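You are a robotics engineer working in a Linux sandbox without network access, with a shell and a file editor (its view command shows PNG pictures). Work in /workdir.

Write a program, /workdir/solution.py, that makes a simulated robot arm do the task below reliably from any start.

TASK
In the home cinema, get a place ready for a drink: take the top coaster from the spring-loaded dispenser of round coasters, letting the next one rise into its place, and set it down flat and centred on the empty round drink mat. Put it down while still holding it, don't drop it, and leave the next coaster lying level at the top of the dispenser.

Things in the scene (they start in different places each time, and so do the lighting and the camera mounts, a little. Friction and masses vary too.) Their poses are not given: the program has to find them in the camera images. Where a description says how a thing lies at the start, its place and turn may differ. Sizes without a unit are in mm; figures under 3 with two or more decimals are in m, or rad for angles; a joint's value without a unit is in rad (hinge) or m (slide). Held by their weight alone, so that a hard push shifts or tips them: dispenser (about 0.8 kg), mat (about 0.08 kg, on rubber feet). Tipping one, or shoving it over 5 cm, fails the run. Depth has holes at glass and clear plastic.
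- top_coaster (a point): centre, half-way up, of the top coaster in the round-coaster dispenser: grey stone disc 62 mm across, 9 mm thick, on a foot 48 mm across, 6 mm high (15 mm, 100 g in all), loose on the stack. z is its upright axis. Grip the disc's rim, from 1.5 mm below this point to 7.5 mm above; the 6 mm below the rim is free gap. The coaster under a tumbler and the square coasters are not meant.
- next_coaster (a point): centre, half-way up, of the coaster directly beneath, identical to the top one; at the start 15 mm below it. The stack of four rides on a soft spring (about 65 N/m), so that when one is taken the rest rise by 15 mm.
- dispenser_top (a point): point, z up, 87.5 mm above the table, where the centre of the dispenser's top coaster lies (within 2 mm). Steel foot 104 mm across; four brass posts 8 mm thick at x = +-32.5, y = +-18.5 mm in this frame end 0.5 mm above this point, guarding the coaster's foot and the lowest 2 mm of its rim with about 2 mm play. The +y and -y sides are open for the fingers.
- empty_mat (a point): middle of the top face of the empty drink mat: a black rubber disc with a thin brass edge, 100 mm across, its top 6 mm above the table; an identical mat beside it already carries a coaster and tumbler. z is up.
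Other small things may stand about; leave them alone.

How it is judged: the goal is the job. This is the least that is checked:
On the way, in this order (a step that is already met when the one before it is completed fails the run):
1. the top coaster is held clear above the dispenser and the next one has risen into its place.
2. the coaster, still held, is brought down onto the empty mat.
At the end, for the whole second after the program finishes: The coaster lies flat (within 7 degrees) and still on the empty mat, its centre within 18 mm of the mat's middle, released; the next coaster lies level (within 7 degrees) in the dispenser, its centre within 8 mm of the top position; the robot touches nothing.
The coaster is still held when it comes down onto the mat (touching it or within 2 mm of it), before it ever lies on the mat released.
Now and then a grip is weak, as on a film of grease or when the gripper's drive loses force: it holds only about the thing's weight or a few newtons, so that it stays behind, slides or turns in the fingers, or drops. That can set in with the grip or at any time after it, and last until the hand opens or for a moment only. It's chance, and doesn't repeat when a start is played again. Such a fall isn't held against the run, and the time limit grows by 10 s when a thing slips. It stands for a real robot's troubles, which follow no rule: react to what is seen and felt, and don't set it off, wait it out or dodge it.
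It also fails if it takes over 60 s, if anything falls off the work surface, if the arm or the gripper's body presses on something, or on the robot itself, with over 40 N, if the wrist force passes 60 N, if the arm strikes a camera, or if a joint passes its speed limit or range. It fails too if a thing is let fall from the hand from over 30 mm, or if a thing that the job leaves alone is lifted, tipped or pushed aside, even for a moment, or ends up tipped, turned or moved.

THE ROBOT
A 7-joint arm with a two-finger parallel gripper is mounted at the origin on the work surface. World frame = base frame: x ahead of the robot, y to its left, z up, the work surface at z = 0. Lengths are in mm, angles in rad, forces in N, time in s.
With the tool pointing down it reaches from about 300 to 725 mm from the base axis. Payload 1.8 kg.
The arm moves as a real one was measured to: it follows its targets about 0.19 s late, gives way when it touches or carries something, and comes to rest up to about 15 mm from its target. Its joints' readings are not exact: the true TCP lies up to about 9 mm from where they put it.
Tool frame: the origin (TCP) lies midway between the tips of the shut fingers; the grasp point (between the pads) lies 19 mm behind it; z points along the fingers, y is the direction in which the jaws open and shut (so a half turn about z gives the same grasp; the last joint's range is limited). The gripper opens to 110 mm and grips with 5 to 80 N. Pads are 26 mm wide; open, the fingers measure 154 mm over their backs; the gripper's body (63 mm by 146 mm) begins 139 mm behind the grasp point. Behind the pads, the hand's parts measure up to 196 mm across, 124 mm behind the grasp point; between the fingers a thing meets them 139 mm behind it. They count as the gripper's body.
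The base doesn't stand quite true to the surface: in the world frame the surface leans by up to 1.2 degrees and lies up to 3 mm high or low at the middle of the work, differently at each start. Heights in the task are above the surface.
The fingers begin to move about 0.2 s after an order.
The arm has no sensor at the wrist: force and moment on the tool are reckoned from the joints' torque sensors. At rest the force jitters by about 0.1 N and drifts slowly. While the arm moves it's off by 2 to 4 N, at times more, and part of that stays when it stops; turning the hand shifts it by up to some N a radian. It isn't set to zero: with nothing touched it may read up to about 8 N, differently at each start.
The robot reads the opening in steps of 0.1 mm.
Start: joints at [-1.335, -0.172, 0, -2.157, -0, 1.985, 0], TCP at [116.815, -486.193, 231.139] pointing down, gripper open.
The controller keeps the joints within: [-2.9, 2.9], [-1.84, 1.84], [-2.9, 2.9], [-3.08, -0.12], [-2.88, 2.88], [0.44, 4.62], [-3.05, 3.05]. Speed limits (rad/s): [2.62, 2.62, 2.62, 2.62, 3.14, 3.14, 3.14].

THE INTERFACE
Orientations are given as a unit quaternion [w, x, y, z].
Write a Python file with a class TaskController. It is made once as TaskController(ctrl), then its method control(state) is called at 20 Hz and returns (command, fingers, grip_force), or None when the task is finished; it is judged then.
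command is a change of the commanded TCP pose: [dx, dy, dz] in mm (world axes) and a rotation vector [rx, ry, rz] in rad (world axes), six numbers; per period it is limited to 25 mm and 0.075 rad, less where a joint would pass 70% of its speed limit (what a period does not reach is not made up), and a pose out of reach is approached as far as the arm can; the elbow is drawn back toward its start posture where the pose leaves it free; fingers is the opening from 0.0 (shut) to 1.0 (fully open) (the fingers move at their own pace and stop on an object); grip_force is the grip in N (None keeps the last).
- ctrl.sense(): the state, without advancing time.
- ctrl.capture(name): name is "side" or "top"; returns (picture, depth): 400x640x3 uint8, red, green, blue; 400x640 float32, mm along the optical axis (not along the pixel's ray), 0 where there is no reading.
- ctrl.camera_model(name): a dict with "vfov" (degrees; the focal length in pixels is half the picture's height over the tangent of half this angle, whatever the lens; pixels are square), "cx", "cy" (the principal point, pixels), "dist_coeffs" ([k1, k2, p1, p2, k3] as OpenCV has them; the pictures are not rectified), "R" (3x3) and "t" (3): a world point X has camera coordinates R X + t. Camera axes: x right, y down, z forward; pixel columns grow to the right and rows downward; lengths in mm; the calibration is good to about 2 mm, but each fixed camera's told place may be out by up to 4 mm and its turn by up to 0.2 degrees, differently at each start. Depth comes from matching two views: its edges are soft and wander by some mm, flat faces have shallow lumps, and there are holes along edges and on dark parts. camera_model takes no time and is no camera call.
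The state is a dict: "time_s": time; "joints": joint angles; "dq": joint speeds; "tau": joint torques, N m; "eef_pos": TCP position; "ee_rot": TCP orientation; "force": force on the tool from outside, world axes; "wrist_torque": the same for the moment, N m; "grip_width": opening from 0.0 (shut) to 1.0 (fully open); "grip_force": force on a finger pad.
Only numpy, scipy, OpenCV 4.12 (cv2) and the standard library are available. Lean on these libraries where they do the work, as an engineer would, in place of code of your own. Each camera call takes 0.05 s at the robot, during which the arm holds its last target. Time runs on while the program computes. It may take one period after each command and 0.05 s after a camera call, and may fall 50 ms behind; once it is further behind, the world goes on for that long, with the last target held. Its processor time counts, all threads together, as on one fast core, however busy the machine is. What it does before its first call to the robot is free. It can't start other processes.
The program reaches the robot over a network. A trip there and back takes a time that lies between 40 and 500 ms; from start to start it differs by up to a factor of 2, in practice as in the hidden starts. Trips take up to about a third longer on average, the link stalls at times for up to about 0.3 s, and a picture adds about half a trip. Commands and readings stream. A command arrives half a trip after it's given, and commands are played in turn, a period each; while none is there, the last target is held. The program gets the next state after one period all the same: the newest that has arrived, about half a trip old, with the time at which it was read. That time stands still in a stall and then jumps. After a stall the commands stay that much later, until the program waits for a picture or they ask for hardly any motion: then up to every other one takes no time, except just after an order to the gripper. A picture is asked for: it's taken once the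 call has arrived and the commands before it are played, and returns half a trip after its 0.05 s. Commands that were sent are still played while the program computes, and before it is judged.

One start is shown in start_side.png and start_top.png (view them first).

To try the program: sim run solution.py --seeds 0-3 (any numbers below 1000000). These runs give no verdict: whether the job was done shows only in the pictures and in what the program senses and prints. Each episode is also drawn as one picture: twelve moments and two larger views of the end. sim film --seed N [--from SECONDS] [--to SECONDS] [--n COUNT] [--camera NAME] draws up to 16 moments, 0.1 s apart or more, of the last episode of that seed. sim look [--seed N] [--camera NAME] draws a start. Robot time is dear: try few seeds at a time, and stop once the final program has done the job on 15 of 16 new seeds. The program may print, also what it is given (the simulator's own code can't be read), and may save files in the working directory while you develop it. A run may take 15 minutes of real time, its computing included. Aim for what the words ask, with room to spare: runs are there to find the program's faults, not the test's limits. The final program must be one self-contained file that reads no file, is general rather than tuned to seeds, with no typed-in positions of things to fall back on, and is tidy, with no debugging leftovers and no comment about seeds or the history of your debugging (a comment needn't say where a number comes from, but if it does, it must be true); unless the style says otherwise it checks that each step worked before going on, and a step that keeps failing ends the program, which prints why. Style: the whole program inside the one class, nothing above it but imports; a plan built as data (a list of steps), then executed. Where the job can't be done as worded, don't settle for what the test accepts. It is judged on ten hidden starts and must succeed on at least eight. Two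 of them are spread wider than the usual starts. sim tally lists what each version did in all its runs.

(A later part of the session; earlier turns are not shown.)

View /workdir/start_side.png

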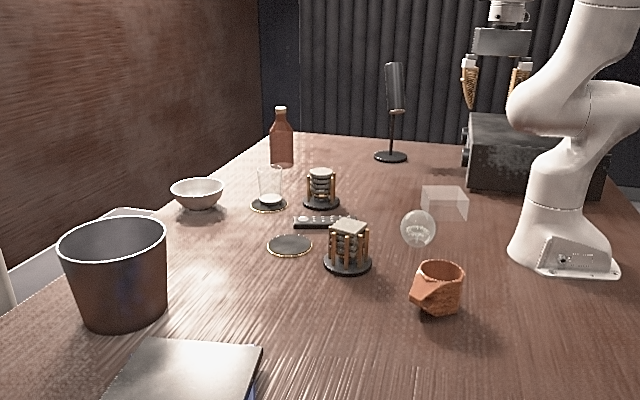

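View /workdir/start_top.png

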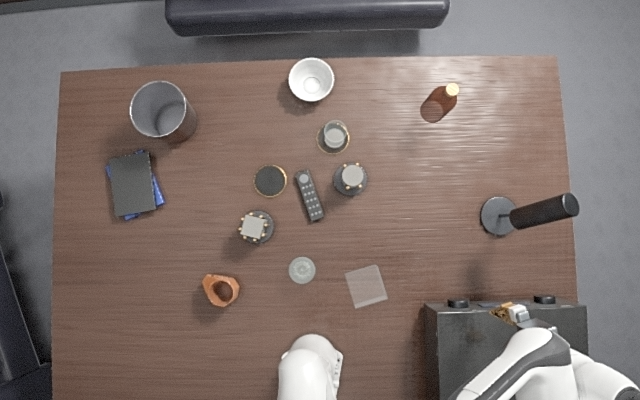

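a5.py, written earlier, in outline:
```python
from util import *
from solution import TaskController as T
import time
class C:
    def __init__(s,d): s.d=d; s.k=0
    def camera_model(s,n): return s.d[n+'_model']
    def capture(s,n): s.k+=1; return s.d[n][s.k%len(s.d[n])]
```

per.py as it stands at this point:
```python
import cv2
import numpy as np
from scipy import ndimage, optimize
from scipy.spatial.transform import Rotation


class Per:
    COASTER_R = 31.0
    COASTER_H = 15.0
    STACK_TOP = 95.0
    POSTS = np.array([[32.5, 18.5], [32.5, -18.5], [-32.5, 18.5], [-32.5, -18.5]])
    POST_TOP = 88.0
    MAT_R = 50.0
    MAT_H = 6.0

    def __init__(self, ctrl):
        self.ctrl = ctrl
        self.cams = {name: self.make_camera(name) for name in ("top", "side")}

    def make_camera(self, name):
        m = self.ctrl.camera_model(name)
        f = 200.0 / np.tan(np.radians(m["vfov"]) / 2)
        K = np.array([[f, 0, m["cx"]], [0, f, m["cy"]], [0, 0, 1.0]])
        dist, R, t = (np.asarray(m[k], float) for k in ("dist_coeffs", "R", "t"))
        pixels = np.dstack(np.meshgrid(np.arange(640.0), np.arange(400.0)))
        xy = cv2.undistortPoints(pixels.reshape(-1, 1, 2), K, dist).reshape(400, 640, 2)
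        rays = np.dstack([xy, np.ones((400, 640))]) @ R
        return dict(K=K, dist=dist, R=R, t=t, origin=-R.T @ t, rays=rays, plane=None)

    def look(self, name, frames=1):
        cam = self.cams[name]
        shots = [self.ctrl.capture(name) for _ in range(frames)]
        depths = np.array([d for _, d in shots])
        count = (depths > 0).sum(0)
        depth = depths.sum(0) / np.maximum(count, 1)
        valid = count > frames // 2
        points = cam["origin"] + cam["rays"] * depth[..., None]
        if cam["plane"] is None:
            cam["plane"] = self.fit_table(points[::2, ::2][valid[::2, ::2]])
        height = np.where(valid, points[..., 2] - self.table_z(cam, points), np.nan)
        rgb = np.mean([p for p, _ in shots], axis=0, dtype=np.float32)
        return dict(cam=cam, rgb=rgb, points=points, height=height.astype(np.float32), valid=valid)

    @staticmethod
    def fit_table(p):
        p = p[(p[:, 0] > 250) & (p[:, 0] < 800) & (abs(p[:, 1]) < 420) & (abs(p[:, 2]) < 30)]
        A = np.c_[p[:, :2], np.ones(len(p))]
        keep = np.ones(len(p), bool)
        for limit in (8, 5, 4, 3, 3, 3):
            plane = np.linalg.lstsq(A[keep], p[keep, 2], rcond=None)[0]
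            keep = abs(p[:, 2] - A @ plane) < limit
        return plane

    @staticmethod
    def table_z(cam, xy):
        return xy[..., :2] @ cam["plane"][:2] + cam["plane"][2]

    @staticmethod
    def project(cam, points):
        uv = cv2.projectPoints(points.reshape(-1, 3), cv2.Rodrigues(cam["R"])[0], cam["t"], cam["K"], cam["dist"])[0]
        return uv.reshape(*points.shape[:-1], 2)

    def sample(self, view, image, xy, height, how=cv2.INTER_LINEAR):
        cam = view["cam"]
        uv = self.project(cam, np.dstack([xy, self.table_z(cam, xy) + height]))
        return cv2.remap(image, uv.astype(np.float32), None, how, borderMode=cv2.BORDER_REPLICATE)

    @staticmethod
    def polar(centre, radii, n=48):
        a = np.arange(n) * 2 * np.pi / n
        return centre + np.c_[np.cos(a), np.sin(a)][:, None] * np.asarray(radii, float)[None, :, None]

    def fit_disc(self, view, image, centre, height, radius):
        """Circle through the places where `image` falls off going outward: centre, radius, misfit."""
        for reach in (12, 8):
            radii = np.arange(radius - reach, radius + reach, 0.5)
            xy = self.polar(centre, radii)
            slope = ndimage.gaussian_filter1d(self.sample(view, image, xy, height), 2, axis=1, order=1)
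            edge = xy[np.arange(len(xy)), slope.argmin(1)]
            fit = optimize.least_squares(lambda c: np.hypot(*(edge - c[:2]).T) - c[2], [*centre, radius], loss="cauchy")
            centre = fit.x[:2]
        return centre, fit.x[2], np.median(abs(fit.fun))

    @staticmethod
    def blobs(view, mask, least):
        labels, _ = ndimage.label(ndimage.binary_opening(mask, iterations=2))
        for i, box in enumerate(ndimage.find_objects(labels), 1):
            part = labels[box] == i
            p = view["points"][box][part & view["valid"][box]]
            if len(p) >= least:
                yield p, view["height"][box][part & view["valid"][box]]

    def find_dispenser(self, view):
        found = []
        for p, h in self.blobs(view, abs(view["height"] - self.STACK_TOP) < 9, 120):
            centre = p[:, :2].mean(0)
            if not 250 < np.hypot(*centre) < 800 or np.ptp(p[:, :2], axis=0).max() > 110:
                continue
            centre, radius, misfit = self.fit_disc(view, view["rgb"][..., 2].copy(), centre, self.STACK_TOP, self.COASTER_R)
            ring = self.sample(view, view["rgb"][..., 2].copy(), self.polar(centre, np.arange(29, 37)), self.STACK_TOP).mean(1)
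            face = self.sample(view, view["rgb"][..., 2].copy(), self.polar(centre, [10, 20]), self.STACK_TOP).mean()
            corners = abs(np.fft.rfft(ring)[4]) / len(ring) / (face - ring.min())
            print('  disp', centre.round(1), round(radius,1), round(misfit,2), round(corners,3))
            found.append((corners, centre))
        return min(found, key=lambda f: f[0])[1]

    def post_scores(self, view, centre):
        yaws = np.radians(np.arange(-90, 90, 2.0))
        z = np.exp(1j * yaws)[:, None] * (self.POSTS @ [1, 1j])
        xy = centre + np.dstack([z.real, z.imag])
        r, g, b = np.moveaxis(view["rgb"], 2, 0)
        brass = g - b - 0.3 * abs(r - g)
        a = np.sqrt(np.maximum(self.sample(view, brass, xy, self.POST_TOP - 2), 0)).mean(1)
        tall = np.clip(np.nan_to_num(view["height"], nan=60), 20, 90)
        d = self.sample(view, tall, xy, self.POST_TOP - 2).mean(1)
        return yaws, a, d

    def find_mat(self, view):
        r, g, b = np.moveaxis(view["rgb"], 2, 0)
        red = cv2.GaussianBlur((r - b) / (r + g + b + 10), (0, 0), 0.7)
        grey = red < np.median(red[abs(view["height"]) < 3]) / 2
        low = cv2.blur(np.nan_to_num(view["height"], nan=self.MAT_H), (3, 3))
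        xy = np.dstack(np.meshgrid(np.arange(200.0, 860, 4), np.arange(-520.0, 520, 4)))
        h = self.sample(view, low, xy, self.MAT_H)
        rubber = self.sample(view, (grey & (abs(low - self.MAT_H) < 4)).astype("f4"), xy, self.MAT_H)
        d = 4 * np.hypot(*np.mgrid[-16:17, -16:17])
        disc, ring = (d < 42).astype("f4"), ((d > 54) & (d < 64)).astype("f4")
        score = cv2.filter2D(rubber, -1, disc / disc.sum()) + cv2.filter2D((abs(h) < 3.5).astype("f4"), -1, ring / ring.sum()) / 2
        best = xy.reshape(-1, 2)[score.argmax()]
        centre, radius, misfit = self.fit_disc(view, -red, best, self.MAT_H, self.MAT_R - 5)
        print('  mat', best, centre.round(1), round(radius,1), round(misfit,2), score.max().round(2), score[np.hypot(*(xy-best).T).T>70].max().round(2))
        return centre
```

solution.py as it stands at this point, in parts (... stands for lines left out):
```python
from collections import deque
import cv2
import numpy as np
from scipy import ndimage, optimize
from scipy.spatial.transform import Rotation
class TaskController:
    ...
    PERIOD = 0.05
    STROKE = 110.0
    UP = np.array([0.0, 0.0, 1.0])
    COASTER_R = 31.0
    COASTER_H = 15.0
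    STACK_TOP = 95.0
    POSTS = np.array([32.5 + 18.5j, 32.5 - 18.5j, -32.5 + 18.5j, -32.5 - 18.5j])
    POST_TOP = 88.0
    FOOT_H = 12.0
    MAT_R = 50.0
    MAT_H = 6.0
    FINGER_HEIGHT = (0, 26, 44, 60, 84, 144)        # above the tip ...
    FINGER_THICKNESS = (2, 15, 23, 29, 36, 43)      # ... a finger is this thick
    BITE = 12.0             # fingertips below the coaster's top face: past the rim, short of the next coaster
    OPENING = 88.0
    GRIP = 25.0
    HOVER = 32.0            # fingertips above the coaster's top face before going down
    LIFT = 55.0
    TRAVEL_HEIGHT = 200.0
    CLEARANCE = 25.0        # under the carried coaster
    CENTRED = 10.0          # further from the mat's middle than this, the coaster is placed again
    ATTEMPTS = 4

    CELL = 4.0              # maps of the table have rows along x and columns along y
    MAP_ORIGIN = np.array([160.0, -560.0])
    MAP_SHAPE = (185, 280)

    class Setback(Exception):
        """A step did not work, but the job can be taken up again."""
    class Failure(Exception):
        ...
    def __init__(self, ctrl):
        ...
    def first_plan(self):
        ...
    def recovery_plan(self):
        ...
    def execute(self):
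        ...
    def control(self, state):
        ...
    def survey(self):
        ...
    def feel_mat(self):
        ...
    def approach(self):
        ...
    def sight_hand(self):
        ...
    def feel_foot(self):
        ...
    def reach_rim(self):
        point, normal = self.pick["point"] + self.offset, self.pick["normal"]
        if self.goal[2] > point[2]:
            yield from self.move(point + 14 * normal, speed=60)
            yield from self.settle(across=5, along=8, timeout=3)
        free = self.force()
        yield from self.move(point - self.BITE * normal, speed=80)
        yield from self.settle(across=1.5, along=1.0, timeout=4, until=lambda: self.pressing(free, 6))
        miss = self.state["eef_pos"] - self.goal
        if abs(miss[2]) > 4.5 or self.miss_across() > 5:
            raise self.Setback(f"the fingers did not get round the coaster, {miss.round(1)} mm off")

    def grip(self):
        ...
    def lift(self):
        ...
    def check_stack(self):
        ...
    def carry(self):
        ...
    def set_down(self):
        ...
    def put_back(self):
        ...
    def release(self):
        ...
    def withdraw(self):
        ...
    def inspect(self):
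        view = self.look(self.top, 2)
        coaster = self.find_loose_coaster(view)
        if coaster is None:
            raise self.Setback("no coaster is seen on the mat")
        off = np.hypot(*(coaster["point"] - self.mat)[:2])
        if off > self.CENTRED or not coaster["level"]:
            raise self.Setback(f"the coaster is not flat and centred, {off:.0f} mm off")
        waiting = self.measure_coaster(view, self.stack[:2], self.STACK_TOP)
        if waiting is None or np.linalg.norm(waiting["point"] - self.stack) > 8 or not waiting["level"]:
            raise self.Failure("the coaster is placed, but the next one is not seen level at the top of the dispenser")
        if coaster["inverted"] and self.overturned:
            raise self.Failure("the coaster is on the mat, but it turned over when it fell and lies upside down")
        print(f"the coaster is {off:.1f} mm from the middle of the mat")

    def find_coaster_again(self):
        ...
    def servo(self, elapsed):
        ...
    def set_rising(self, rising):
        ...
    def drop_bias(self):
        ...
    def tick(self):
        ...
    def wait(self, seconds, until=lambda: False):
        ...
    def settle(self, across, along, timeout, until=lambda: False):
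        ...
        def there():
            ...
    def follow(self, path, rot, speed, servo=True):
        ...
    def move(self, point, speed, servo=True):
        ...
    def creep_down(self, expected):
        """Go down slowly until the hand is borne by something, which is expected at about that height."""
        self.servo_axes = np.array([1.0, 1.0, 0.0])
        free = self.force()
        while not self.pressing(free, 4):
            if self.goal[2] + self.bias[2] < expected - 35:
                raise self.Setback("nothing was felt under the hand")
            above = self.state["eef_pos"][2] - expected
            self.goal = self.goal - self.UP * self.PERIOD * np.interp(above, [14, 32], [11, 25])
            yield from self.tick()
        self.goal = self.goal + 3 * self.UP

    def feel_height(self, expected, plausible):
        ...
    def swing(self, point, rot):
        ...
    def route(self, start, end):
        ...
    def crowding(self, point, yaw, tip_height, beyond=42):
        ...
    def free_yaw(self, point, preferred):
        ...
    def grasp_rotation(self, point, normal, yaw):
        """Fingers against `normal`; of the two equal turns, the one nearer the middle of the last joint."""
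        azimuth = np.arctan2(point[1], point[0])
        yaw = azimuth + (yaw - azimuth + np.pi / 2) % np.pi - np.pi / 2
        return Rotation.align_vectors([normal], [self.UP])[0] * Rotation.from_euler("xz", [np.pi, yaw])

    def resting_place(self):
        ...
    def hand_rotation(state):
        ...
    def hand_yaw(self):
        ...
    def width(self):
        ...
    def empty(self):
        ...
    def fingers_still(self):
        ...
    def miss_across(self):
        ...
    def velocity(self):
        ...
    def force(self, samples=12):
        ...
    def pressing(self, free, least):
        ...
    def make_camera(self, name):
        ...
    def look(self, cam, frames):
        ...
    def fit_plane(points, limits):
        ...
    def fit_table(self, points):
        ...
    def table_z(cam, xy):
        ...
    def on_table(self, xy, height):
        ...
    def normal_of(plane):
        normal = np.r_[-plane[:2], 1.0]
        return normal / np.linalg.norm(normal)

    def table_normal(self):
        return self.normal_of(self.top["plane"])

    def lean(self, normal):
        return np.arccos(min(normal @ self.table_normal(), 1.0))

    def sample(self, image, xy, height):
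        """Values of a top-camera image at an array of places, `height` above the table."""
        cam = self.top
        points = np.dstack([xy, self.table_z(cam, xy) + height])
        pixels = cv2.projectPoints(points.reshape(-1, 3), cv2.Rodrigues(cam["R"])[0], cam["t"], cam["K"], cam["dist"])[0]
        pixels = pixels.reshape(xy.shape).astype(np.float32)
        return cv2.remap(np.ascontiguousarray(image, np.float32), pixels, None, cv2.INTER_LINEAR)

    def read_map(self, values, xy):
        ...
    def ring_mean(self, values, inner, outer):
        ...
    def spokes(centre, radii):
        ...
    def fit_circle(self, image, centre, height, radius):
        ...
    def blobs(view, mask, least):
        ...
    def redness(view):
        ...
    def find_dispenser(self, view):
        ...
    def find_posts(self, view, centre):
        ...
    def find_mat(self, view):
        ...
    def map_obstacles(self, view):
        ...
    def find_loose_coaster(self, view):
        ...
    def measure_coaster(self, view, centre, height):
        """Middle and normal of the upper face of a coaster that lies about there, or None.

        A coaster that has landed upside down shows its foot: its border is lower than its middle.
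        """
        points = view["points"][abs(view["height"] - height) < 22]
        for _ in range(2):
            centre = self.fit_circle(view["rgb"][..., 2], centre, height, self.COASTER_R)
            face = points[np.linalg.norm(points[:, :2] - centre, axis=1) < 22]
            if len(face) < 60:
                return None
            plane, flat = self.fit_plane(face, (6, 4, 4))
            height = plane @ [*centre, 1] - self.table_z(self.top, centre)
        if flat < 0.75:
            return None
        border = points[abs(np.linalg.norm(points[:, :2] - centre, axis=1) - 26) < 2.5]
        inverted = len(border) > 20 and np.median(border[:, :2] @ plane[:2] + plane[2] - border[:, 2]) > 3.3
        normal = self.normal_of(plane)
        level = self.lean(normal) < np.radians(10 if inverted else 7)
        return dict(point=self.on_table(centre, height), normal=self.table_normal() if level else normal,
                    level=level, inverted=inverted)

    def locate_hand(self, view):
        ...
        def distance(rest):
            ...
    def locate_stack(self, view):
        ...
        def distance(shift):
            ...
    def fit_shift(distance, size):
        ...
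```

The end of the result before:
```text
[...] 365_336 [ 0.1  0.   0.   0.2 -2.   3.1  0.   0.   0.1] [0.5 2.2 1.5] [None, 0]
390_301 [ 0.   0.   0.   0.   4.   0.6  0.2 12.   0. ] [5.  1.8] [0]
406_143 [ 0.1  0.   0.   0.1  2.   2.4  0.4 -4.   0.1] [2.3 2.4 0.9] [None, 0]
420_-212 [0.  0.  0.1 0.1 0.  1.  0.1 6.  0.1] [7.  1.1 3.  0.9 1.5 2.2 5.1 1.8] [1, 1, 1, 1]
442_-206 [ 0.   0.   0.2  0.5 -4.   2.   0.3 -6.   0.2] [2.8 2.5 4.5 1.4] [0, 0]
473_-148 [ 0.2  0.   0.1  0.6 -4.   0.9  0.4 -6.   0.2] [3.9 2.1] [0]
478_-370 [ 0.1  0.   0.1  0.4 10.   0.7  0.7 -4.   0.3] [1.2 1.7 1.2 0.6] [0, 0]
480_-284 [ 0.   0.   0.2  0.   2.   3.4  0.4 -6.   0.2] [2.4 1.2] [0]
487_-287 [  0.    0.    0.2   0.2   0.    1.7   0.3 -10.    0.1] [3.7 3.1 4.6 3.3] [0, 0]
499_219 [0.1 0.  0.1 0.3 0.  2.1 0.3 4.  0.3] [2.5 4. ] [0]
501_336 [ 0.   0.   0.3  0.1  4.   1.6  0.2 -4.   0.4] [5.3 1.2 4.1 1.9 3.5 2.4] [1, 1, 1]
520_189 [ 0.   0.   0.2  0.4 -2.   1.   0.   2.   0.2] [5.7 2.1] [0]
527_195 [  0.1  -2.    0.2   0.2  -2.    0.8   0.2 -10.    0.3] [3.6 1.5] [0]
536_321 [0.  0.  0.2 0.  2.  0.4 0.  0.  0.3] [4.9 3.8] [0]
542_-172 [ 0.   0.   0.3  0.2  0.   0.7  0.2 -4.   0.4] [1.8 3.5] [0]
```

```bash
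cd /workdir; python3 - <<'E'
exec(open('/workdir/ed.py').read())
rep('''        level = self.lean(normal) < np.radians(10 if inverted else 7)
        return dict(point=self.on_table(centre, height), normal=self.table_normal() if level else normal,
                    level=level, inverted=inverted)
''','''        lean = np.arccos(min(normal @ self.table_normal(), 1.0))
        return dict(point=self.on_table(centre, height), lean=lean, inverted=inverted,
                    normal=normal if lean > self.LEAN_NOISE else self.table_normal())
''')
between("    def lean(self","    def sample",'')
rep('''not coaster["level"]:''','''coaster["lean"] > self.LEAN_NOISE:''')
rep('''not waiting["level"]:''','''waiting["lean"] > np.radians(7):''')
rep("    ATTEMPTS = 4\n","    LEAN_NOISE = 0.17       # a coaster lying flat on the table or the mat may seem to lean this much\n    ATTEMPTS = 4\n")
rep('''        while not self.pressing(free, 4):
            if self.goal[2] + self.bias[2] < expected - 35:''','''        while True:
            if self.pressing(free, 4):
                yield from self.wait(0.3)
                if self.pressing(free, 4):
                    break
            if self.goal[2] + self.bias[2] < expected - 35:''')
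rep('''"""Go down slowly until the hand is borne by something, which is expected at about that height."""''','''"""Go down slowly until something keeps bearing the hand, as expected at about that height."""''')
rep("if abs(miss[2]) > 4.5 or self.miss_across() > 5:","if not -2.5 < miss[2] < 4.5 or self.miss_across() > 5:")
open('/workdir/solution.py','w').write(s)
E
sed -n 1,420p solution.py; awk 'length>125' solution.py
```

```text
from collections import deque

import cv2
import numpy as np
from scipy import ndimage, optimize
from scipy.spatial.transform import Rotation


class TaskController:
    """Takes the top round coaster from its dispenser and sets it down on the empty mat.

    The top camera finds the things. The side camera sees the hand and the stack in one
    picture, which gives the offset between the arm's readings and the top camera's frame;
    a light touch with the fingertips gives the height part of that offset.
    A plan is a list of steps; a step is a generator that yields once per control period.
    Lengths are in mm, angles in rad, forces in N.
    """

    PERIOD = 0.05
    STROKE = 110.0
    UP = np.array([0.0, 0.0, 1.0])

    COASTER_R = 31.0
    COASTER_H = 15.0
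    STACK_TOP = 95.0
    POSTS = np.array([32.5 + 18.5j, 32.5 - 18.5j, -32.5 + 18.5j, -32.5 - 18.5j])
    POST_TOP = 88.0
    FOOT_H = 12.0
    MAT_R = 50.0
    MAT_H = 6.0
    FINGER_HEIGHT = (0, 26, 44, 60, 84, 144)        # above the tip ...
    FINGER_THICKNESS = (2, 15, 23, 29, 36, 43)      # ... a finger is this thick

    BITE = 12.0             # fingertips below the coaster's top face: past the rim, short of the next coaster
    OPENING = 88.0
    GRIP = 25.0
    HOVER = 32.0            # fingertips above the coaster's top face before going down
    LIFT = 55.0
    TRAVEL_HEIGHT = 200.0
    CLEARANCE = 25.0        # under the carried coaster
    CENTRED = 10.0          # further from the mat's middle than this, the coaster is placed again
    LEAN_NOISE = 0.17       # a coaster lying flat on the table or the mat may seem to lean this much
    ATTEMPTS = 4

    CELL = 4.0              # maps of the table have rows along x and columns along y
    MAP_ORIGIN = np.array([160.0, -560.0])
    MAP_SHAPE = (185, 280)

    class Setback(Exception):
        """A step did not work, but the job can be taken up again."""

    class Failure(Exception):
        """The job cannot go on."""

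    def __init__(self, ctrl):
        self.ctrl = ctrl
        self.top, self.side = self.make_camera("top"), self.make_camera("side")
        self.grid = self.MAP_ORIGIN + self.CELL * np.moveaxis(np.indices(self.MAP_SHAPE), 0, 2)
        self.job = self.execute()
        self.state = None
        self.goal = self.rot = None         # wanted TCP pose, as the joints read it
        self.bias = np.zeros(3)             # added to the goal to overcome sag and friction
        self.trail = deque(maxlen=15)       # the goals that the lagging arm may still be following
        self.recent = deque(maxlen=12)      # latest distinct states
        self.servo_axes = np.zeros(3)
        self.rising = False
        self.fingers = self.STROKE
        self.holding = False
        self.offset = np.zeros(3)           # arm's reading minus the top camera's place, for one point
        self.stack = self.stack_yaw = self.side_stack = self.mat = self.obstacles = self.first_view = None
        self.pick = None                    # the coaster to be gripped next
        self.left_dispenser = self.overturned = self.height_felt = False

    # ------------------------------------------------------------------ plans

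    def first_plan(self):
        return [self.survey, self.feel_mat, self.approach, self.sight_hand, self.feel_foot,
                self.reach_rim, self.grip, self.lift, self.check_stack,
                self.carry, self.set_down, self.release, self.withdraw, self.inspect]

    def recovery_plan(self):
        return [self.put_back, self.release, self.withdraw, self.find_coaster_again] + self.first_plan()[1:]

    def execute(self):
        plan = self.first_plan()
        for _ in range(self.ATTEMPTS):
            try:
                for step in plan:
                    yield from step() or ()
                print("done: the coaster lies on the mat and the next one has risen")
                return
            except self.Setback as why:
                print(f"{self.state['time_s']:.1f} s, {step.__name__}: {why}")
                plan = self.recovery_plan() if self.pick else self.first_plan()
            except self.Failure as why:
                print(f"stopped in {step.__name__}: {why}")
                return
        print(f"stopped: {self.ATTEMPTS} attempts failed, the last in {step.__name__}")

    def control(self, state):
        if self.state is None:
            self.goal = np.array(state["eef_pos"], float)
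            self.rot = self.hand_rotation(state)
        elapsed = state["time_s"] - self.state["time_s"] if self.state else self.PERIOD
        self.state = state
        if elapsed > 0:
            self.recent.append(state)
        target, rot = self.goal + self.bias, self.rot
        self.trail.append(self.goal.copy())
        self.servo(min(elapsed, 1.5 * self.PERIOD))
        try:
            next(self.job)
        except StopIteration:
            return None
        command = np.r_[self.goal + self.bias - target, (self.rot * rot.inv()).as_rotvec()]
        return command, self.fingers / self.STROKE, self.GRIP

    # ------------------------------------------------------------------ steps

    def survey(self):
        view = self.look(self.top, 3)
        centre = self.find_dispenser(view)
        self.stack = self.on_table(centre, self.STACK_TOP)
        self.stack_yaw = self.find_posts(view, centre)
        self.mat = self.on_table(self.find_mat(view), self.MAT_H)
        self.obstacles = self.map_obstacles(view)
        self.first_view = view
        coaster = self.measure_coaster(view, centre, self.STACK_TOP)
        if coaster is None or abs(coaster["point"][2] - self.stack[2]) > 6:
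            raise self.Setback("no coaster is seen at the top of the dispenser")
        top = np.r_[centre, self.stack[2] + np.clip(coaster["point"][2] - self.stack[2], -2, 2)]
        self.pick = dict(point=top, normal=self.table_normal(), yaw=self.stack_yaw, stacked=True)

    def feel_mat(self):
        """Only if there is no room to go down astride the stack: take the height from the empty mat."""
        if self.height_felt or self.crowding(self.stack, self.stack_yaw, self.FOOT_H, beyond=56) < 0.2:
            return
        self.fingers = 0.0
        rot = self.grasp_rotation(self.mat, self.table_normal(), self.free_yaw(self.mat, self.stack_yaw))
        yield from self.swing(np.r_[self.mat[:2], self.TRAVEL_HEIGHT], rot)
        yield from self.move(self.mat + 28 * self.UP, speed=200)
        yield from self.feel_height(self.mat[2], plausible=16)
        yield from self.move(np.r_[self.goal[:2], self.TRAVEL_HEIGHT], speed=250, servo=False)

    def approach(self):
        self.fingers = self.OPENING
        point, normal = self.pick["point"], self.pick["normal"]
        hover = point + self.offset + self.HOVER * normal
        yield from self.swing(np.r_[hover[:2], self.TRAVEL_HEIGHT], self.grasp_rotation(point, normal, self.pick["yaw"]))
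        yield from self.move(hover, speed=220)
        yield from self.settle(across=5, along=5, timeout=2)

    def sight_hand(self):
        """Measure where the hand really is, against the stack in the same side pictures."""
        if self.side_stack is not None:
            return
        view = self.look(self.side, 3)
        hand = self.locate_hand(view)
        self.side_stack = self.locate_stack(view)
        offset = self.side_stack - self.stack - hand
        if np.linalg.norm(offset) > 25:
            self.side_stack = None
            raise self.Setback(f"the hand is seen an unlikely {offset.round(0)} mm from its readings")
        self.offset = np.r_[offset[:2], self.offset[2] if self.height_felt else offset[2]]

    def feel_foot(self):
        """Go down astride the stack until the fingertips touch the dispenser's foot: that fixes the height."""
        if self.height_felt or not self.pick["stacked"]:
            return
        normal = self.table_normal()
        foot = self.stack + self.offset - (self.STACK_TOP - self.FOOT_H) * normal
        yield from self.move(self.stack + self.offset + 20 * normal, speed=60)
        yield from self.settle(across=4, along=8, timeout=3)
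        yield from self.move(foot + 14 * normal, speed=100)
        yield from self.feel_height(foot[2], plausible=10)

    def reach_rim(self):
        point, normal = self.pick["point"] + self.offset, self.pick["normal"]
        if self.goal[2] > point[2]:
            yield from self.move(point + 14 * normal, speed=60)
            yield from self.settle(across=5, along=8, timeout=3)
        free = self.force()
        yield from self.move(point - self.BITE * normal, speed=80)
        yield from self.settle(across=1.5, along=1.0, timeout=4, until=lambda: self.pressing(free, 6))
        miss = self.state["eef_pos"] - self.goal
        if not -2.5 < miss[2] < 4.5 or self.miss_across() > 5:
            raise self.Setback(f"the fingers did not get round the coaster, {miss.round(1)} mm off")

    def grip(self):
        self.servo_axes = np.zeros(3)
        for self.fingers in np.linspace(self.OPENING, 2 * self.COASTER_R - 6, 10):
            yield
        self.fingers = 0.0
        yield from self.wait(2.0, until=lambda: self.width() < 70 and self.fingers_still())
        if not -10 < self.width() - 2 * self.COASTER_R < 6:
            raise self.Setback(f"the fingers stopped at {self.width():.1f} mm, not on the rim")
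        self.holding = True

    def lift(self):
        yield from self.move(self.goal + self.LIFT * self.UP, speed=80)
        yield from self.settle(across=10, along=10, timeout=2)

    def check_stack(self):
        """The next coaster must have risen, with nothing between it and the one in the hand."""
        if not self.pick["stacked"]:
            return
        view = self.look(self.side, 1)
        rise = view["points"][..., 2] - self.side_stack[2]
        reach = np.linalg.norm(view["points"][..., :2] - self.side_stack[:2], axis=2)
        solid = ndimage.binary_erosion(view["valid"])
        face = rise[solid & (reach < 20) & (abs(rise + 5) < 15)]
        if len(face) > 15 and abs(np.median(face)) > 7:
            raise self.Setback(f"the next coaster is {np.median(face):.0f} mm from its place")
        underside = self.state["eef_pos"][2] - self.goal[2] + self.LIFT - self.COASTER_H
        if np.sum(solid & (reach < 34) & (rise > 12) & (rise < underside - 6)) > 30:
            raise self.Setback("something hangs under the coaster")

    def carry(self):
        rot = self.grasp_rotation(self.mat, self.table_normal(), self.free_yaw(self.mat, self.hand_yaw()))
        self.drop_bias()
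        path = self.route(self.goal, self.resting_place() + 35 * self.UP)
        yield from self.follow(path, rot, speed=220, servo=False)
        if not (yield from self.settle(across=9, along=9, timeout=3)) and self.miss_across() > 12:
            raise self.Failure("the arm does not reach the mat")

    def set_down(self):
        yield from self.creep_down(self.resting_place()[2])
        self.holding = False

    def put_back(self):
        """After a setback with the coaster still in the hand, lower it onto what is beneath."""
        held, self.holding = self.holding, False
        if not held or self.empty():
            return
        free = self.force()
        self.servo_axes = np.array([1.0, 1.0, 0.0])
        floor = self.resting_place()[2] - 30 if self.left_dispenser else (self.pick["point"] + self.offset)[2] - self.BITE
        self.set_rising(False)
        while self.goal[2] > floor and not self.empty() and not self.pressing(free, 4):
            self.goal = self.goal - self.UP * self.PERIOD * 20
            yield
        yield from self.wait(0.6)

    def release(self):
        self.servo_axes = np.zeros(3)
        for self.fingers in np.linspace(self.width(), self.OPENING, 6):
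            yield
        if not (yield from self.wait(3.0, until=lambda: self.width() > self.OPENING - 8)):
            raise self.Failure("the fingers do not open")

    def withdraw(self):
        """Straight up, then back toward the base, where the arm hides nothing from the top camera."""
        if self.goal[2] > self.TRAVEL_HEIGHT and np.hypot(*self.goal[:2]) < 340:
            return
        yield from self.move(self.goal + 30 * self.UP, speed=100, servo=False)
        yield from self.move(np.r_[self.goal[:2], max(self.goal[2], self.TRAVEL_HEIGHT)], speed=330, servo=False)
        parks = [np.array([270.0, y, self.TRAVEL_HEIGHT + 20]) for y in (190.0, -190.0)]
        hides = [min(np.hypot(*(park - place)[:2]) for place in (self.stack, self.goal)) < 210 for park in parks]
        park = min(zip(hides, parks), key=lambda option: (option[0], np.linalg.norm(option[1] - self.goal)))[1]
        yield from self.swing(park, self.grasp_rotation(park, self.UP, self.hand_yaw()))
        yield from self.settle(across=30, along=30, timeout=2)

    def inspect(self):
        view = self.look(self.top, 2)
        coaster = self.find_loose_coaster(view)
        if coaster is None:
            raise self.Setback("no coaster is seen on the mat")
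        off = np.hypot(*(coaster["point"] - self.mat)[:2])
        if off > self.CENTRED or coaster["lean"] > self.LEAN_NOISE:
            raise self.Setback(f"the coaster is not flat and centred, {off:.0f} mm off")
        waiting = self.measure_coaster(view, self.stack[:2], self.STACK_TOP)
        if waiting is None or np.linalg.norm(waiting["point"] - self.stack) > 8 or waiting["lean"] > np.radians(7):
            raise self.Failure("the coaster is placed, but the next one is not seen level at the top of the dispenser")
        if coaster["inverted"] and self.overturned:
            raise self.Failure("the coaster is on the mat, but it turned over when it fell and lies upside down")
        print(f"the coaster is {off:.1f} mm from the middle of the mat")

    def find_coaster_again(self):
        view = self.look(self.top, 2)
        coaster = self.find_loose_coaster(view)
        if coaster is not None:
            self.pick = dict(coaster, yaw=self.free_yaw(coaster["point"], self.hand_yaw()), stacked=False)
            self.left_dispenser, self.overturned = True, coaster["inverted"]
            if self.overturned:
                self.pick["point"] = coaster["point"] - 1.5 * self.UP
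            return
        coaster = None if self.left_dispenser else self.measure_coaster(view, self.stack[:2], self.STACK_TOP)
        if coaster is None:
            raise self.Failure("the coaster is not to be seen")
        self.pick = dict(coaster, yaw=self.stack_yaw, stacked=True)

    # ------------------------------------------------------------------ motion

    def servo(self, elapsed):
        """Integrate the arm's distance from the recent goals; the extra push breaks joint friction."""
        error = np.array(self.trail) - self.state["eef_pos"]
        if len(error) > 1:
            start, along = error[:-1], np.diff(error, axis=0)
            share = -np.sum(start * along, 1) / (np.sum(along * along, 1) + 1e-9)
            error = start + np.clip(share, 0, 1)[:, None] * along
        error = error[np.linalg.norm(error, axis=1).argmin()]
        rate = 0.8 * np.clip(error, -6, 6) + 1.6 * np.clip(error, -1, 1)
        self.bias = np.clip(self.bias + self.servo_axes * rate * elapsed, -25, 25)

    def set_rising(self, rising):
        """Joint friction keeps a rising hand lower and further out than a sinking one: make up for it."""
        outward = np.r_[self.goal[:2] / np.hypot(*self.goal[:2]), 0]
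        self.bias = self.bias + (int(rising) - int(self.rising)) * (4 * self.UP - 7 * outward)
        self.rising = rising

    def drop_bias(self):
        """What was learnt about friction does not hold through a long move. The command stays as it is."""
        self.goal, self.bias, self.rising = self.goal + self.bias, np.zeros(3), False

    def tick(self):
        """Let one period pass, minding the coaster if it is held."""
        yield
        if self.holding:
            if self.empty():
                raise self.Setback("the coaster slipped from the fingers")
            self.left_dispenser |= np.hypot(*(self.state["eef_pos"] - self.offset - self.stack)[:2]) > 100

    def wait(self, seconds, until=lambda: False):
        for _ in range(round(seconds / self.PERIOD)):
            if until():
                return True
            yield from self.tick()
        return False

    def settle(self, across, along, timeout, until=lambda: False):
        """Servo until the hand rests at the goal (True), `until` holds or the time is up."""
        def there():
            return (self.miss_across() < across and abs(self.state["eef_pos"][2] - self.goal[2]) < along
                    and np.linalg.norm(self.velocity()) < 2.5 * max(across, along))

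        self.servo_axes = np.ones(3)
        yield from self.wait(timeout, until=lambda: there() or until())
        return there()

    def follow(self, path, rot, speed, servo=True):
        """Ease the goal along a polyline, at no more than `speed`, turning to `rot` on the way."""
        self.servo_axes = np.full(3, float(servo))
        start, turn = self.rot, (rot * self.rot.inv()).as_rotvec()
        arc = np.r_[0, np.cumsum(np.linalg.norm(np.diff(path, axis=0), axis=1))]
        seconds = max(1.5 * arc[-1] / speed, 1.5 * np.linalg.norm(turn) / 1.2, 0.2)
        for u in np.linspace(0, 1, int(seconds / self.PERIOD) + 2)[1:]:
            u = u * u * (3 - 2 * u)
            self.goal = np.array([np.interp(u * arc[-1], arc, axis) for axis in path.T])
            self.rot = Rotation.from_rotvec(u * turn) * start
            yield from self.tick()

    def move(self, point, speed, servo=True):
        self.set_rising(point[2] > self.goal[2])
        yield from self.follow(np.array([self.goal, point]), self.rot, speed, servo)

    def creep_down(self, expected):
        """Go down slowly until something keeps bearing the hand, as expected at about that height."""
        self.servo_axes = np.array([1.0, 1.0, 0.0])
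        free = self.force()
        while True:
            if self.pressing(free, 4):
                yield from self.wait(0.3)
                if self.pressing(free, 4):
                    break
            if self.goal[2] + self.bias[2] < expected - 35:
                raise self.Setback("nothing was felt under the hand")
            above = self.state["eef_pos"][2] - expected
            self.goal = self.goal - self.UP * self.PERIOD * np.interp(above, [14, 32], [11, 25])
            yield from self.tick()
        self.goal = self.goal + 3 * self.UP

    def feel_height(self, expected, plausible):
        """Touch down with the fingertips, and correct the offset by how far the contact is from `expected`."""
        yield from self.creep_down(expected)
        error = self.state["eef_pos"][2] - expected
        if abs(error) > plausible:
            raise self.Setback(f"the fingertips met something {error:.0f} mm from the expected height")
        self.offset[2] += error
        self.height_felt = True

    def swing(self, point, rot):
        """Go round the base rather than past it, keeping the arm drawn in for most of the way."""
        self.drop_bias()
        u = np.linspace(0, 1, 30)
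        (r0, a0), (r1, a1) = [(np.hypot(*p[:2]), np.arctan2(p[1], p[0])) for p in (self.goal, point)]
        r, a = r0 + (r1 - r0) * (u * u if r1 > r0 else u), a0 + (a1 - a0) * u
        path = np.c_[r * np.cos(a), r * np.sin(a), self.goal[2] + (point[2] - self.goal[2]) * u]
        yield from self.follow(path, rot, speed=400, servo=False)

    def route(self, start, end):
        """Carrying path: the bow that passes over the least, a clearance above whatever is left under it."""
        footprint = cv2.getStructuringElement(cv2.MORPH_ELLIPSE, (45, 45))
        below = cv2.dilate(self.obstacles, footprint)
        u = np.linspace(0, 1, 60)[:, None]
        span = (end - start)[:2]
        options = []
        for bow in np.linspace(-0.4, 0.4, 9):
            xy = start[:2] + u * span + 4 * u * (1 - u) * bow * np.array([-span[1], span[0]])
            tall = self.read_map(below, xy - self.offset[:2])
            arc = np.r_[0, np.cumsum(np.linalg.norm(np.diff(xy, axis=0), axis=1))]
            reach = np.hypot(*xy.T)
            unreachable = reach.min() < min(320, reach[0], reach[-1]) or reach.max() > max(700, reach[0], reach[-1])
            options.append((arc[-1] * (1 + tall.mean() / 25) + 1e6 * unreachable, xy, tall, arc))
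        _, xy, tall, arc = min(options, key=lambda option: option[0])
        needed = np.maximum(tall, 15) + self.CLEARANCE + self.COASTER_H - self.BITE
        needed = needed + self.table_z(self.top, xy) + self.offset[2]
        needed[0] = max(needed[0], start[2])
        z = np.max(needed - 0.9 * abs(arc[:, None] - arc), axis=1)
        return np.vstack([start, np.c_[xy, z], end])

    def crowding(self, point, yaw, tip_height, beyond=42):
        """How far, on average, things reach into the room that the open fingers need around `point`."""
        patch = (np.arange(-28, 29, 4)[:, None] + 1j * np.arange(beyond, 110, 4)).ravel()
        patch = np.r_[patch, -patch]
        room = tip_height + np.interp(abs(patch.imag) - self.OPENING / 2 - 12, self.FINGER_THICKNESS, self.FINGER_HEIGHT)
        spots = np.exp(1j * yaw) * patch
        tall = self.read_map(self.obstacles, point[:2] + np.c_[spots.real, spots.imag])
        return np.maximum(tall - room - 4, 0).mean()

    def free_yaw(self, point, preferred):
            centre = optimize.least_squares(lambda c: np.hypot(*(edge - c[:2]).T) - c[2], [*centre, radius], loss="cauchy").x[:2]
```

```bash
cd /workdir; python3 - <<'E'
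exec(open('/workdir/ed.py').read())
rep('''        """Fingers against `normal`; of the two equal turns, the one nearer the middle of the last joint."""
        azimuth = np.arctan2(point[1], point[0])
        yaw = azimuth + (yaw - azimuth + np.pi / 2) % np.pi - np.pi / 2
''','''        """Fingers against `normal`; of the equal turns, one near the last joint's middle and the present turn."""
        azimuth, present = np.arctan2(point[1], point[0]), self.hand_yaw()
        yaw = min(yaw + np.pi * np.arange(-2, 3), key=lambda turn: abs(turn - azimuth) + abs(turn - present) / 2)
''')
rep('''        for self.fingers in np.linspace(self.OPENING, 2 * self.COASTER_R - 6, 10):
''','''        for opening in np.linspace(self.OPENING, 2 * self.COASTER_R - 6, 10):
            self.fingers = opening
''')
rep('''        for self.fingers in np.linspace(self.width(), self.OPENING, 6):
''','''        for opening in np.linspace(self.width(), self.OPENING, 6):
            self.fingers = opening
''')
rep('''            centre = optimize.least_squares(lambda c: np.hypot(*(edge - c[:2]).T) - c[2], [*centre, radius], loss="cauchy").x[:2]
''','''            fit = optimize.least_squares(lambda c: np.hypot(*(edge - c[:2]).T) - c[2], [*centre, radius], loss="cauchy")
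            centre = fit.x[:2]
''')
rep("    STACK_TOP = 95.0\n","    STACK_TOP = 95.0        # top face of the top coaster, above the table\n")
rep("    FOOT_H = 12.0\n","    FOOT_H = 12.0           # the dispenser's steel foot\n")
rep('''        self.left_dispenser = self.overturned = self.height_felt = False
''','''        self.height_felt = False            # the height part of the offset has been found by touch
        self.left_dispenser = False         # the coaster has been taken away from the dispenser
        self.overturned = False             # it has fallen and landed upside down
''')
rep('''    def reach_rim(self):
''','''    def reach_rim(self):
        """Bring the open fingertips to the coaster's rim, from above or up from the dispenser's foot."""
''')
rep('''    def find_coaster_again(self):
''','''    def find_coaster_again(self):
        """After a setback the coaster lies loose somewhere, or is back on the stack."""
''')
open('/workdir/solution.py','w').write(s)
E
sim run solution.py --seeds 100-107
```

```text
seed 100: ran (30.17 s, 0.23 s of it while the program computed)
  peaks (forces smoothed over 0.04 s; joint_speed as a share of its limit): {'wrist_N': 8.23, 'joint_speed': 0.43}
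  printed:
    the coaster is 3.3 mm from the middle of the mat
    done: the coaster lies on the mat and the next one has risen
seed 101: ran (29.87 s, 0.18 s of it while the program computed)
  peaks (forces smoothed over 0.04 s; joint_speed as a share of its limit): {'wrist_N': 8.55, 'joint_speed': 0.45}
  printed:
    the coaster is 6.3 mm from the middle of the mat
    done: the coaster lies on the mat and the next one has risen
seed 102: ran (30.96 s, 0.25 s of it while the program computed)
  peaks (forces smoothed over 0.04 s; joint_speed as a share of its limit): {'wrist_N': 9.0, 'joint_speed': 0.26}
  printed:
    the coaster is 1.2 mm from the middle of the mat
    done: the coaster lies on the mat and the next one has risen
seed 103: ran (28.07 s, 0.2 s of it while the program computed)
  peaks (forces smoothed over 0.04 s; joint_speed as a share of its limit): {'wrist_N': 8.19, 'joint_speed': 0.45}
  printed:
    the coaster is 4.1 mm from the middle of the mat
    done: the coaster lies on the mat and the next one has risen
seed 104: ran (33.66 s, 0.16 s of it while the program computed)
  peaks (forces smoothed over 0.04 s; joint_speed as a share of its limit): {'wrist_N': 8.23, 'joint_speed': 0.43}
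  printed:
    the coaster is 4.1 mm from the middle of the mat
    done: the coaster lies on the mat and the next one has risen
seed 105: ran (29.24 s, 0.17 s of it while the program computed)
  peaks (forces smoothed over 0.04 s; joint_speed as a share of its limit): {'wrist_N': 7.7, 'joint_speed': 0.35}
  printed:
    the coaster is 1.9 mm from the middle of the mat
    done: the coaster lies on the mat and the next one has risen
seed 106: ran (28.16 s, 0.17 s of it while the program computed)
  peaks (forces smoothed over 0.04 s; joint_speed as a share of its limit): {'wrist_N': 7.93, 'joint_speed': 0.34}
  printed:
    the coaster is 7.3 mm from the middle of the mat
    done: the coaster lies on the mat and the next one has risen
seed 107: ran (35.63 s, 0.22 s of it while the program computed)
  peaks (forces smoothed over 0.04 s; joint_speed as a share of its limit): {'wrist_N': 10.45, 'joint_speed': 0.51}
  printed:
    the coaster is 9.9 mm from the middle of the mat
    done: the coaster lies on the mat and the next one has risen
seed 100 drawn, picture: /workdir/pics/film_36_100.png
seed 101 drawn, picture: /workdir/pics/film_36_101.png
seed 102 drawn, picture: /workdir/pics/film_36_102.png
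seed 103 drawn, picture: /workdir/pics/film_36_103.png
seed 104 drawn, picture: /workdir/pics/film_36_104.png
seed 105 drawn, picture: /workdir/pics/film_36_105.png
seed 106 drawn, picture: /workdir/pics/film_36_106.png
seed 107 drawn, picture: /workdir/pics/film_36_107.png
8 run
```

View /workdir/pics/film_36_107.png

```bash
cd /workdir; cat solution.py dbg_tail.py > dbg.py; cat >> dbg.py <<'E'
    def set_down(s):
        v=s.look(s.side,2); s.OPENING=s.width(); h=s.locate_hand(v); s.OPENING=88.
        print('   resight change', s.side_stack-s.stack-h-s.offset)
        yield from super().set_down()
    def find_loose_coaster(s,v):
        c=super().find_loose_coaster(v); print('   placed - mat',c['point']-s.mat); return c
E
sim run dbg.py --seeds 106-107 | grep -E "seed|resight|placed|set_down|grip|release|sight" | cut -c1-170
```

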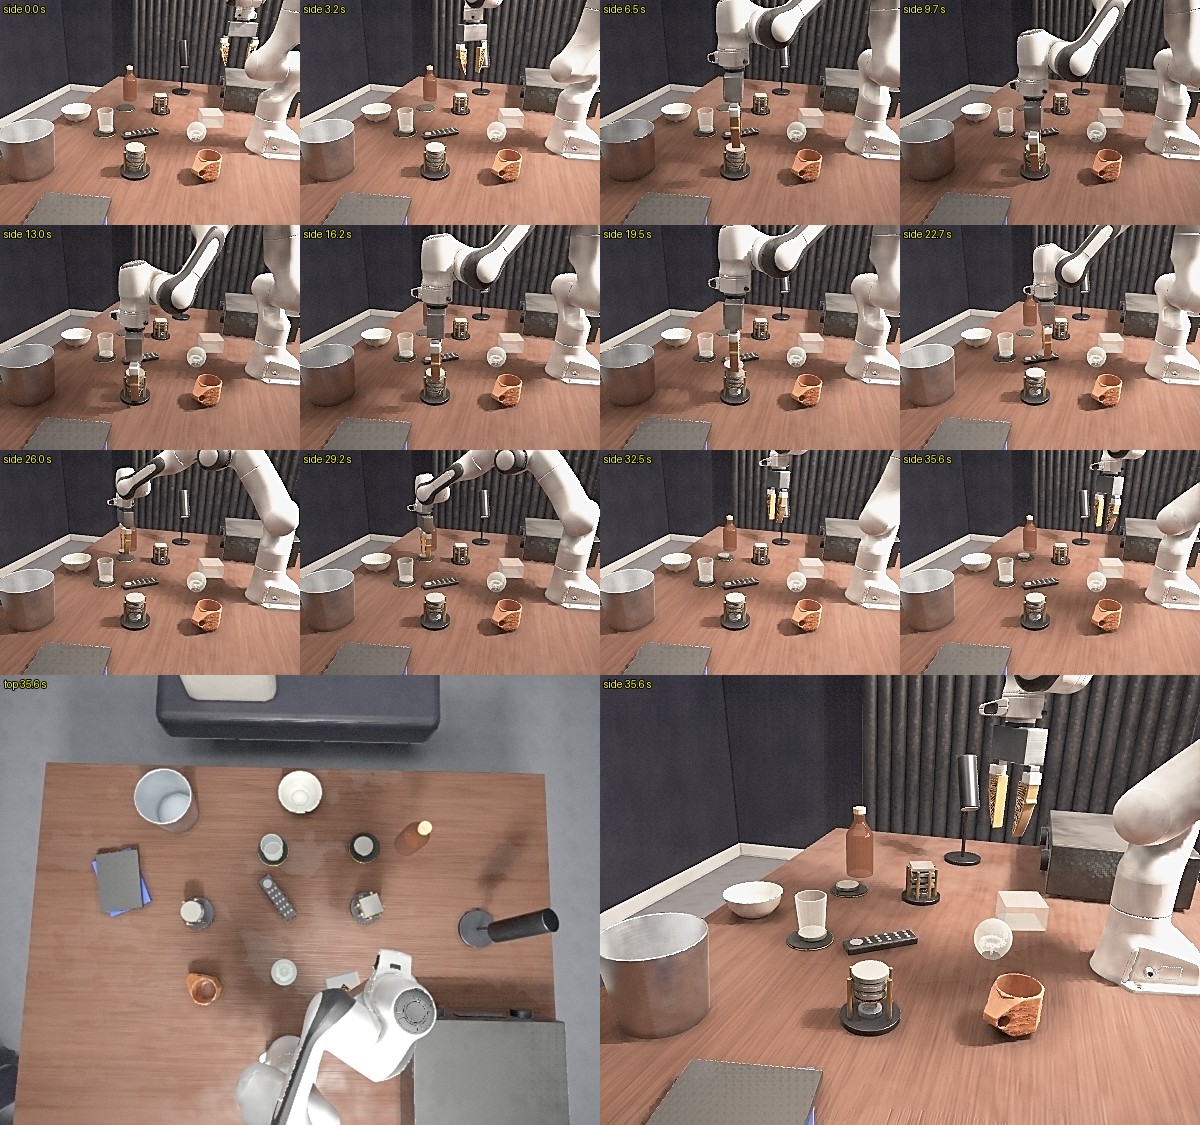

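```text
seed 106: ran (29.95 s, 0.17 s of it while the program computed)
      4.1 sight_hand   goal [ 597.4 -254.1  123.7] err [ 1.2  1.7 -3.1] bias [-0.8 -5.   0.6] F [-1.7 -2.6 -0.5] w 88.0 off [ 2.1 -1.4  8.7] 
     14.6 grip         goal [ 600.  -255.    85.7] err [-1.2  0.2  0.6] bias [-9.5  5.7  1.6] F [-1.8 -2.6  0.2] w 57.3  
       resight change [3.4 1.9 5.2]
     23.8 set_down     goal [609.7  12.5   1.2] err [ 0.7 -0.1 10.1] bias [0.8 0.9 0.4] F [-4.6 -2.8  6.9] w 57.6  dz -3.6
     24.5 release      goal [609.7  12.5   1.2] err [ 1.9  3.6 10.3] bias [0.8 0.9 0.4] F [-3.4 -1.5  3.8] w 84.5  
       placed - mat [-1.9 -3.1 16. ]
seed 107: ran (35.88 s, 0.21 s of it while the program computed)
      6.1 sight_hand   goal [452.2 302.5 124. ] err [ 0.9  2.1 -4.7] bias [3.1 0.6 0.3] F [0.5 4.8 2.5] w 88.0 off [ 3.7  4.1 10.3] 
     18.1 grip         goal [455.5 306.2  85.7] err [-0.6 -0.2 -0.5] bias [-4.6  3.3 -0.6] F [0.1 4.9 0.9] w 58.5  
       resight change [ 0.3 -1.9  4.4]
     29.2 set_down     goal [ 677.2 -229.     6.6] err [-0.7 -0.9  6.9] bias [ 8.9 -5.8 -0.1] F [-3.5  4.7  5.9] w 58.5  dz -0.8
     29.9 release      goal [ 677.2 -229.     6.6] err [1.9 2.  5.6] bias [ 8.9 -5.8 -0.1] F [-3.3  5.2  4.4] w 84.6  
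       placed - mat [ 7.   1.7 15. ]
seed 106 drawn, picture: /workdir/pics/film_38_106.png
seed 107 drawn, picture: /workdir/pics/film_38_107.png
```

```bash
cd /workdir; cat > a7.py <<'E'
from a5 import *
A=[]
for f in sorted(glob.glob('data/r_*.pkl')):
    d=pickle.load(open(f,'rb')); p=T(C(dict(top_model=d['models']['top'],side_model=d['models']['side'])))
    v0=d['views'][0]; p.top['plane']=p.fit_table(v0['points'][::2,::2][v0['valid'][::2,::2]].astype(float)); p.first_view=v0; p.stack=d['stack']; p.mat=d['mat']
    v=d['views'][-1]; v['rgb']=v['rgb'].astype('f4'); c=p.find_loose_coaster(v)
    L=d['log']; rel=[l for l in L if l['tag']=='release' and l['grip_force']>3][-1]; con=[l for l in L if l['tag']=='set_down'][-1]
    c2=p.fit_circle(v['rgb'][...,2],c['point'][:2],21,31)
    e=(c['point']-p.mat)[:2]; h=(rel['eef_pos']-p.mat-d['offset'])[:2]
    print(f[7:-4].ljust(9),p.mat[:2],'placed',e,'at nominal height',c2-p.mat[:2],'hand at contact',(con['eef_pos']-p.mat-d['offset'])[:2],'release',h,'rest',e-h); A.append([*e,*h,*(e-h)])
print(np.mean(A,0),np.std(A,0))
E
python3 a7.py
```

```text
335_-277  [710.7 -15.9] placed [-7.5 -2.1] at nominal height [-7.4 -2. ] hand at contact [-3.8  0.5] release [-0.9  0.3] rest [-6.5 -2.4]
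365_336   [594.1  75.6] placed [-2.3  0.3] at nominal height [-2.1  0.4] hand at contact [-3.6  0.1] release [-2.7  0.1] rest [0.4 0.2]
390_301   [544.2  60.2] placed [-1.1  0.7] at nominal height [-0.9  0.9] hand at contact [-0.9 -0.2] release [-0.8 -0.1] rest [-0.2  0.9]
406_143   [559.1 171.3] placed [ 1.7 -1.4] at nominal height [ 1.6 -1.4] hand at contact [ 1.2 -0.4] release [ 1.1 -0.4] rest [ 0.6 -1. ]
420_-212  [707.2 -20.7] placed [ 5.3 -5.9] at nominal height [ 5.1 -5.9] hand at contact [-3.1  0.2] release [-2.1  0.2] rest [ 7.4 -6.1]
442_-206  [684.1 -27.1] placed [-0.3 -6. ] at nominal height [-0.2 -6.1] hand at contact [ 1.3 -1.1] release [ 1.3 -1.1] rest [-1.7 -4.9]
451_302   [ 673.5 -233.2] placed [7.  1.8] at nominal height [7.  1.8] hand at contact [-0.7 -0.9] release [-0.6 -0.9] rest [7.6 2.7]
473_-148  [ 694.3 -111.9] placed [-0.8 -2.6] at nominal height [-0.7 -2.6] hand at contact [ 0.5 -0.1] release [ 0.4 -0.1] rest [-1.2 -2.5]
478_-370  [617.3 -21. ] placed [-5.9 -3.3] at nominal height [-5.8 -3.4] hand at contact [-1.3 -0.9] release [-0.5 -0.8] rest [-5.4 -2.5]
480_-284  [597.  184.7] placed [-5.6 -2.4] at nominal height [-5.5 -2.3] hand at contact [-5.4  0.3] release [-1.1  1.5] rest [-4.6 -3.9]
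487_-287  [570.5 -55.9] placed [-1.9 -4.2] at nominal height [-1.7 -4.2] hand at contact [-1.9  0.2] release [-1.8  0.2] rest [-0.1 -4.5]
499_219   [715.9 -21.1] placed [5.5 0.7] at nominal height [5.2 0.7] hand at contact [ 1.6 -0.6] release [ 2.8 -0.2] rest [2.7 0.9]
501_336   [668.5 111.7] placed [-3.9  2.6] at nominal height [-3.5  2.9] hand at contact [-1.6  0.5] release [-0.5  0.5] rest [-3.4  2.1]
520_189   [693.9  44.4] placed [0.3 1.1] at nominal height [0.3 1. ] hand at contact [0.6 0.4] release [0.5 0.5] rest [-0.3  0.6]
527_195   [560.2  -6.9] placed [1.5 1.6] at nominal height [1.5 1.7] hand at contact [0.5 0.2] release [0.5 0.1] rest [0.9 1.5]
536_321   [573.4 191.8] placed [2.6 0.5] at nominal height [2.5 0.6] hand at contact [0.9 0.3] release [ 0.4 -0.3] rest [2.2 0.8]
542_-172  [534.7 -41.5] placed [-2.  -3.9] at nominal height [-1.9 -3.9] hand at contact [ 1.  -0.2] release [ 1.2 -0.2] rest [-3.2 -3.7]
597_-253  [607.6  13.8] placed [-2.  -3.1] at nominal height [-1.7 -3.1] hand at contact [ 0.7 -0.1] release [ 0.9 -0.1] rest [-2.8 -3. ]
[-0.5 -1.4 -0.1 -0.  -0.4 -1.4] [3.9 2.6 1.3 0.6 3.7 2.6]
```

```bash
cd /workdir; python3 - <<'E'
exec(open('/workdir/ed.py').read())
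rep('''        off = np.hypot(*(coaster["point"] - self.mat)[:2])
        if off > self.CENTRED or coaster["lean"] > self.LEAN_NOISE:
            raise self.Setback(f"the coaster is not flat and centred, {off:.0f} mm off")
''','''        miss = (coaster["point"] - self.mat)[:2]
        off = np.hypot(*miss)
        if off > self.MAT_R - self.COASTER_R or coaster["lean"] > self.LEAN_NOISE:
            raise self.Setback(f"the coaster is not flat on the mat, {off:.0f} mm from its middle")
        if off > (self.CENTRED if self.state["time_s"] < self.LATE else self.CENTRED_LATE):
            self.offset[:2] -= miss
            raise self.Setback(f"the coaster is {off:.0f} mm off centre")
''')
rep('''    LEAN_NOISE =''','''    CENTRED_LATE = 15.0     # the same after LATE seconds, when placing it again may take too long
    LATE = 33.0
    LEAN_NOISE =''')
open('/workdir/solution.py','w').write(s)
E
sed 's/CENTRED = 10.0/CENTRED = 3.0/' solution.py > te.py; sim run te.py --seeds 101
```

```text
seed 101: ran (50.55 s, 0.32 s of it while the program computed)
  peaks (forces smoothed over 0.04 s; joint_speed as a share of its limit): {'wrist_N': 8.94, 'joint_speed': 0.45}
  printed:
    28.2 s, inspect: the coaster is 6 mm off centre
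    the coaster is 2.1 mm from the middle of the mat
    done: the coaster lies on the mat and the next one has risen
seed 101 drawn, picture: /workdir/pics/film_39_101.png
1 run
```

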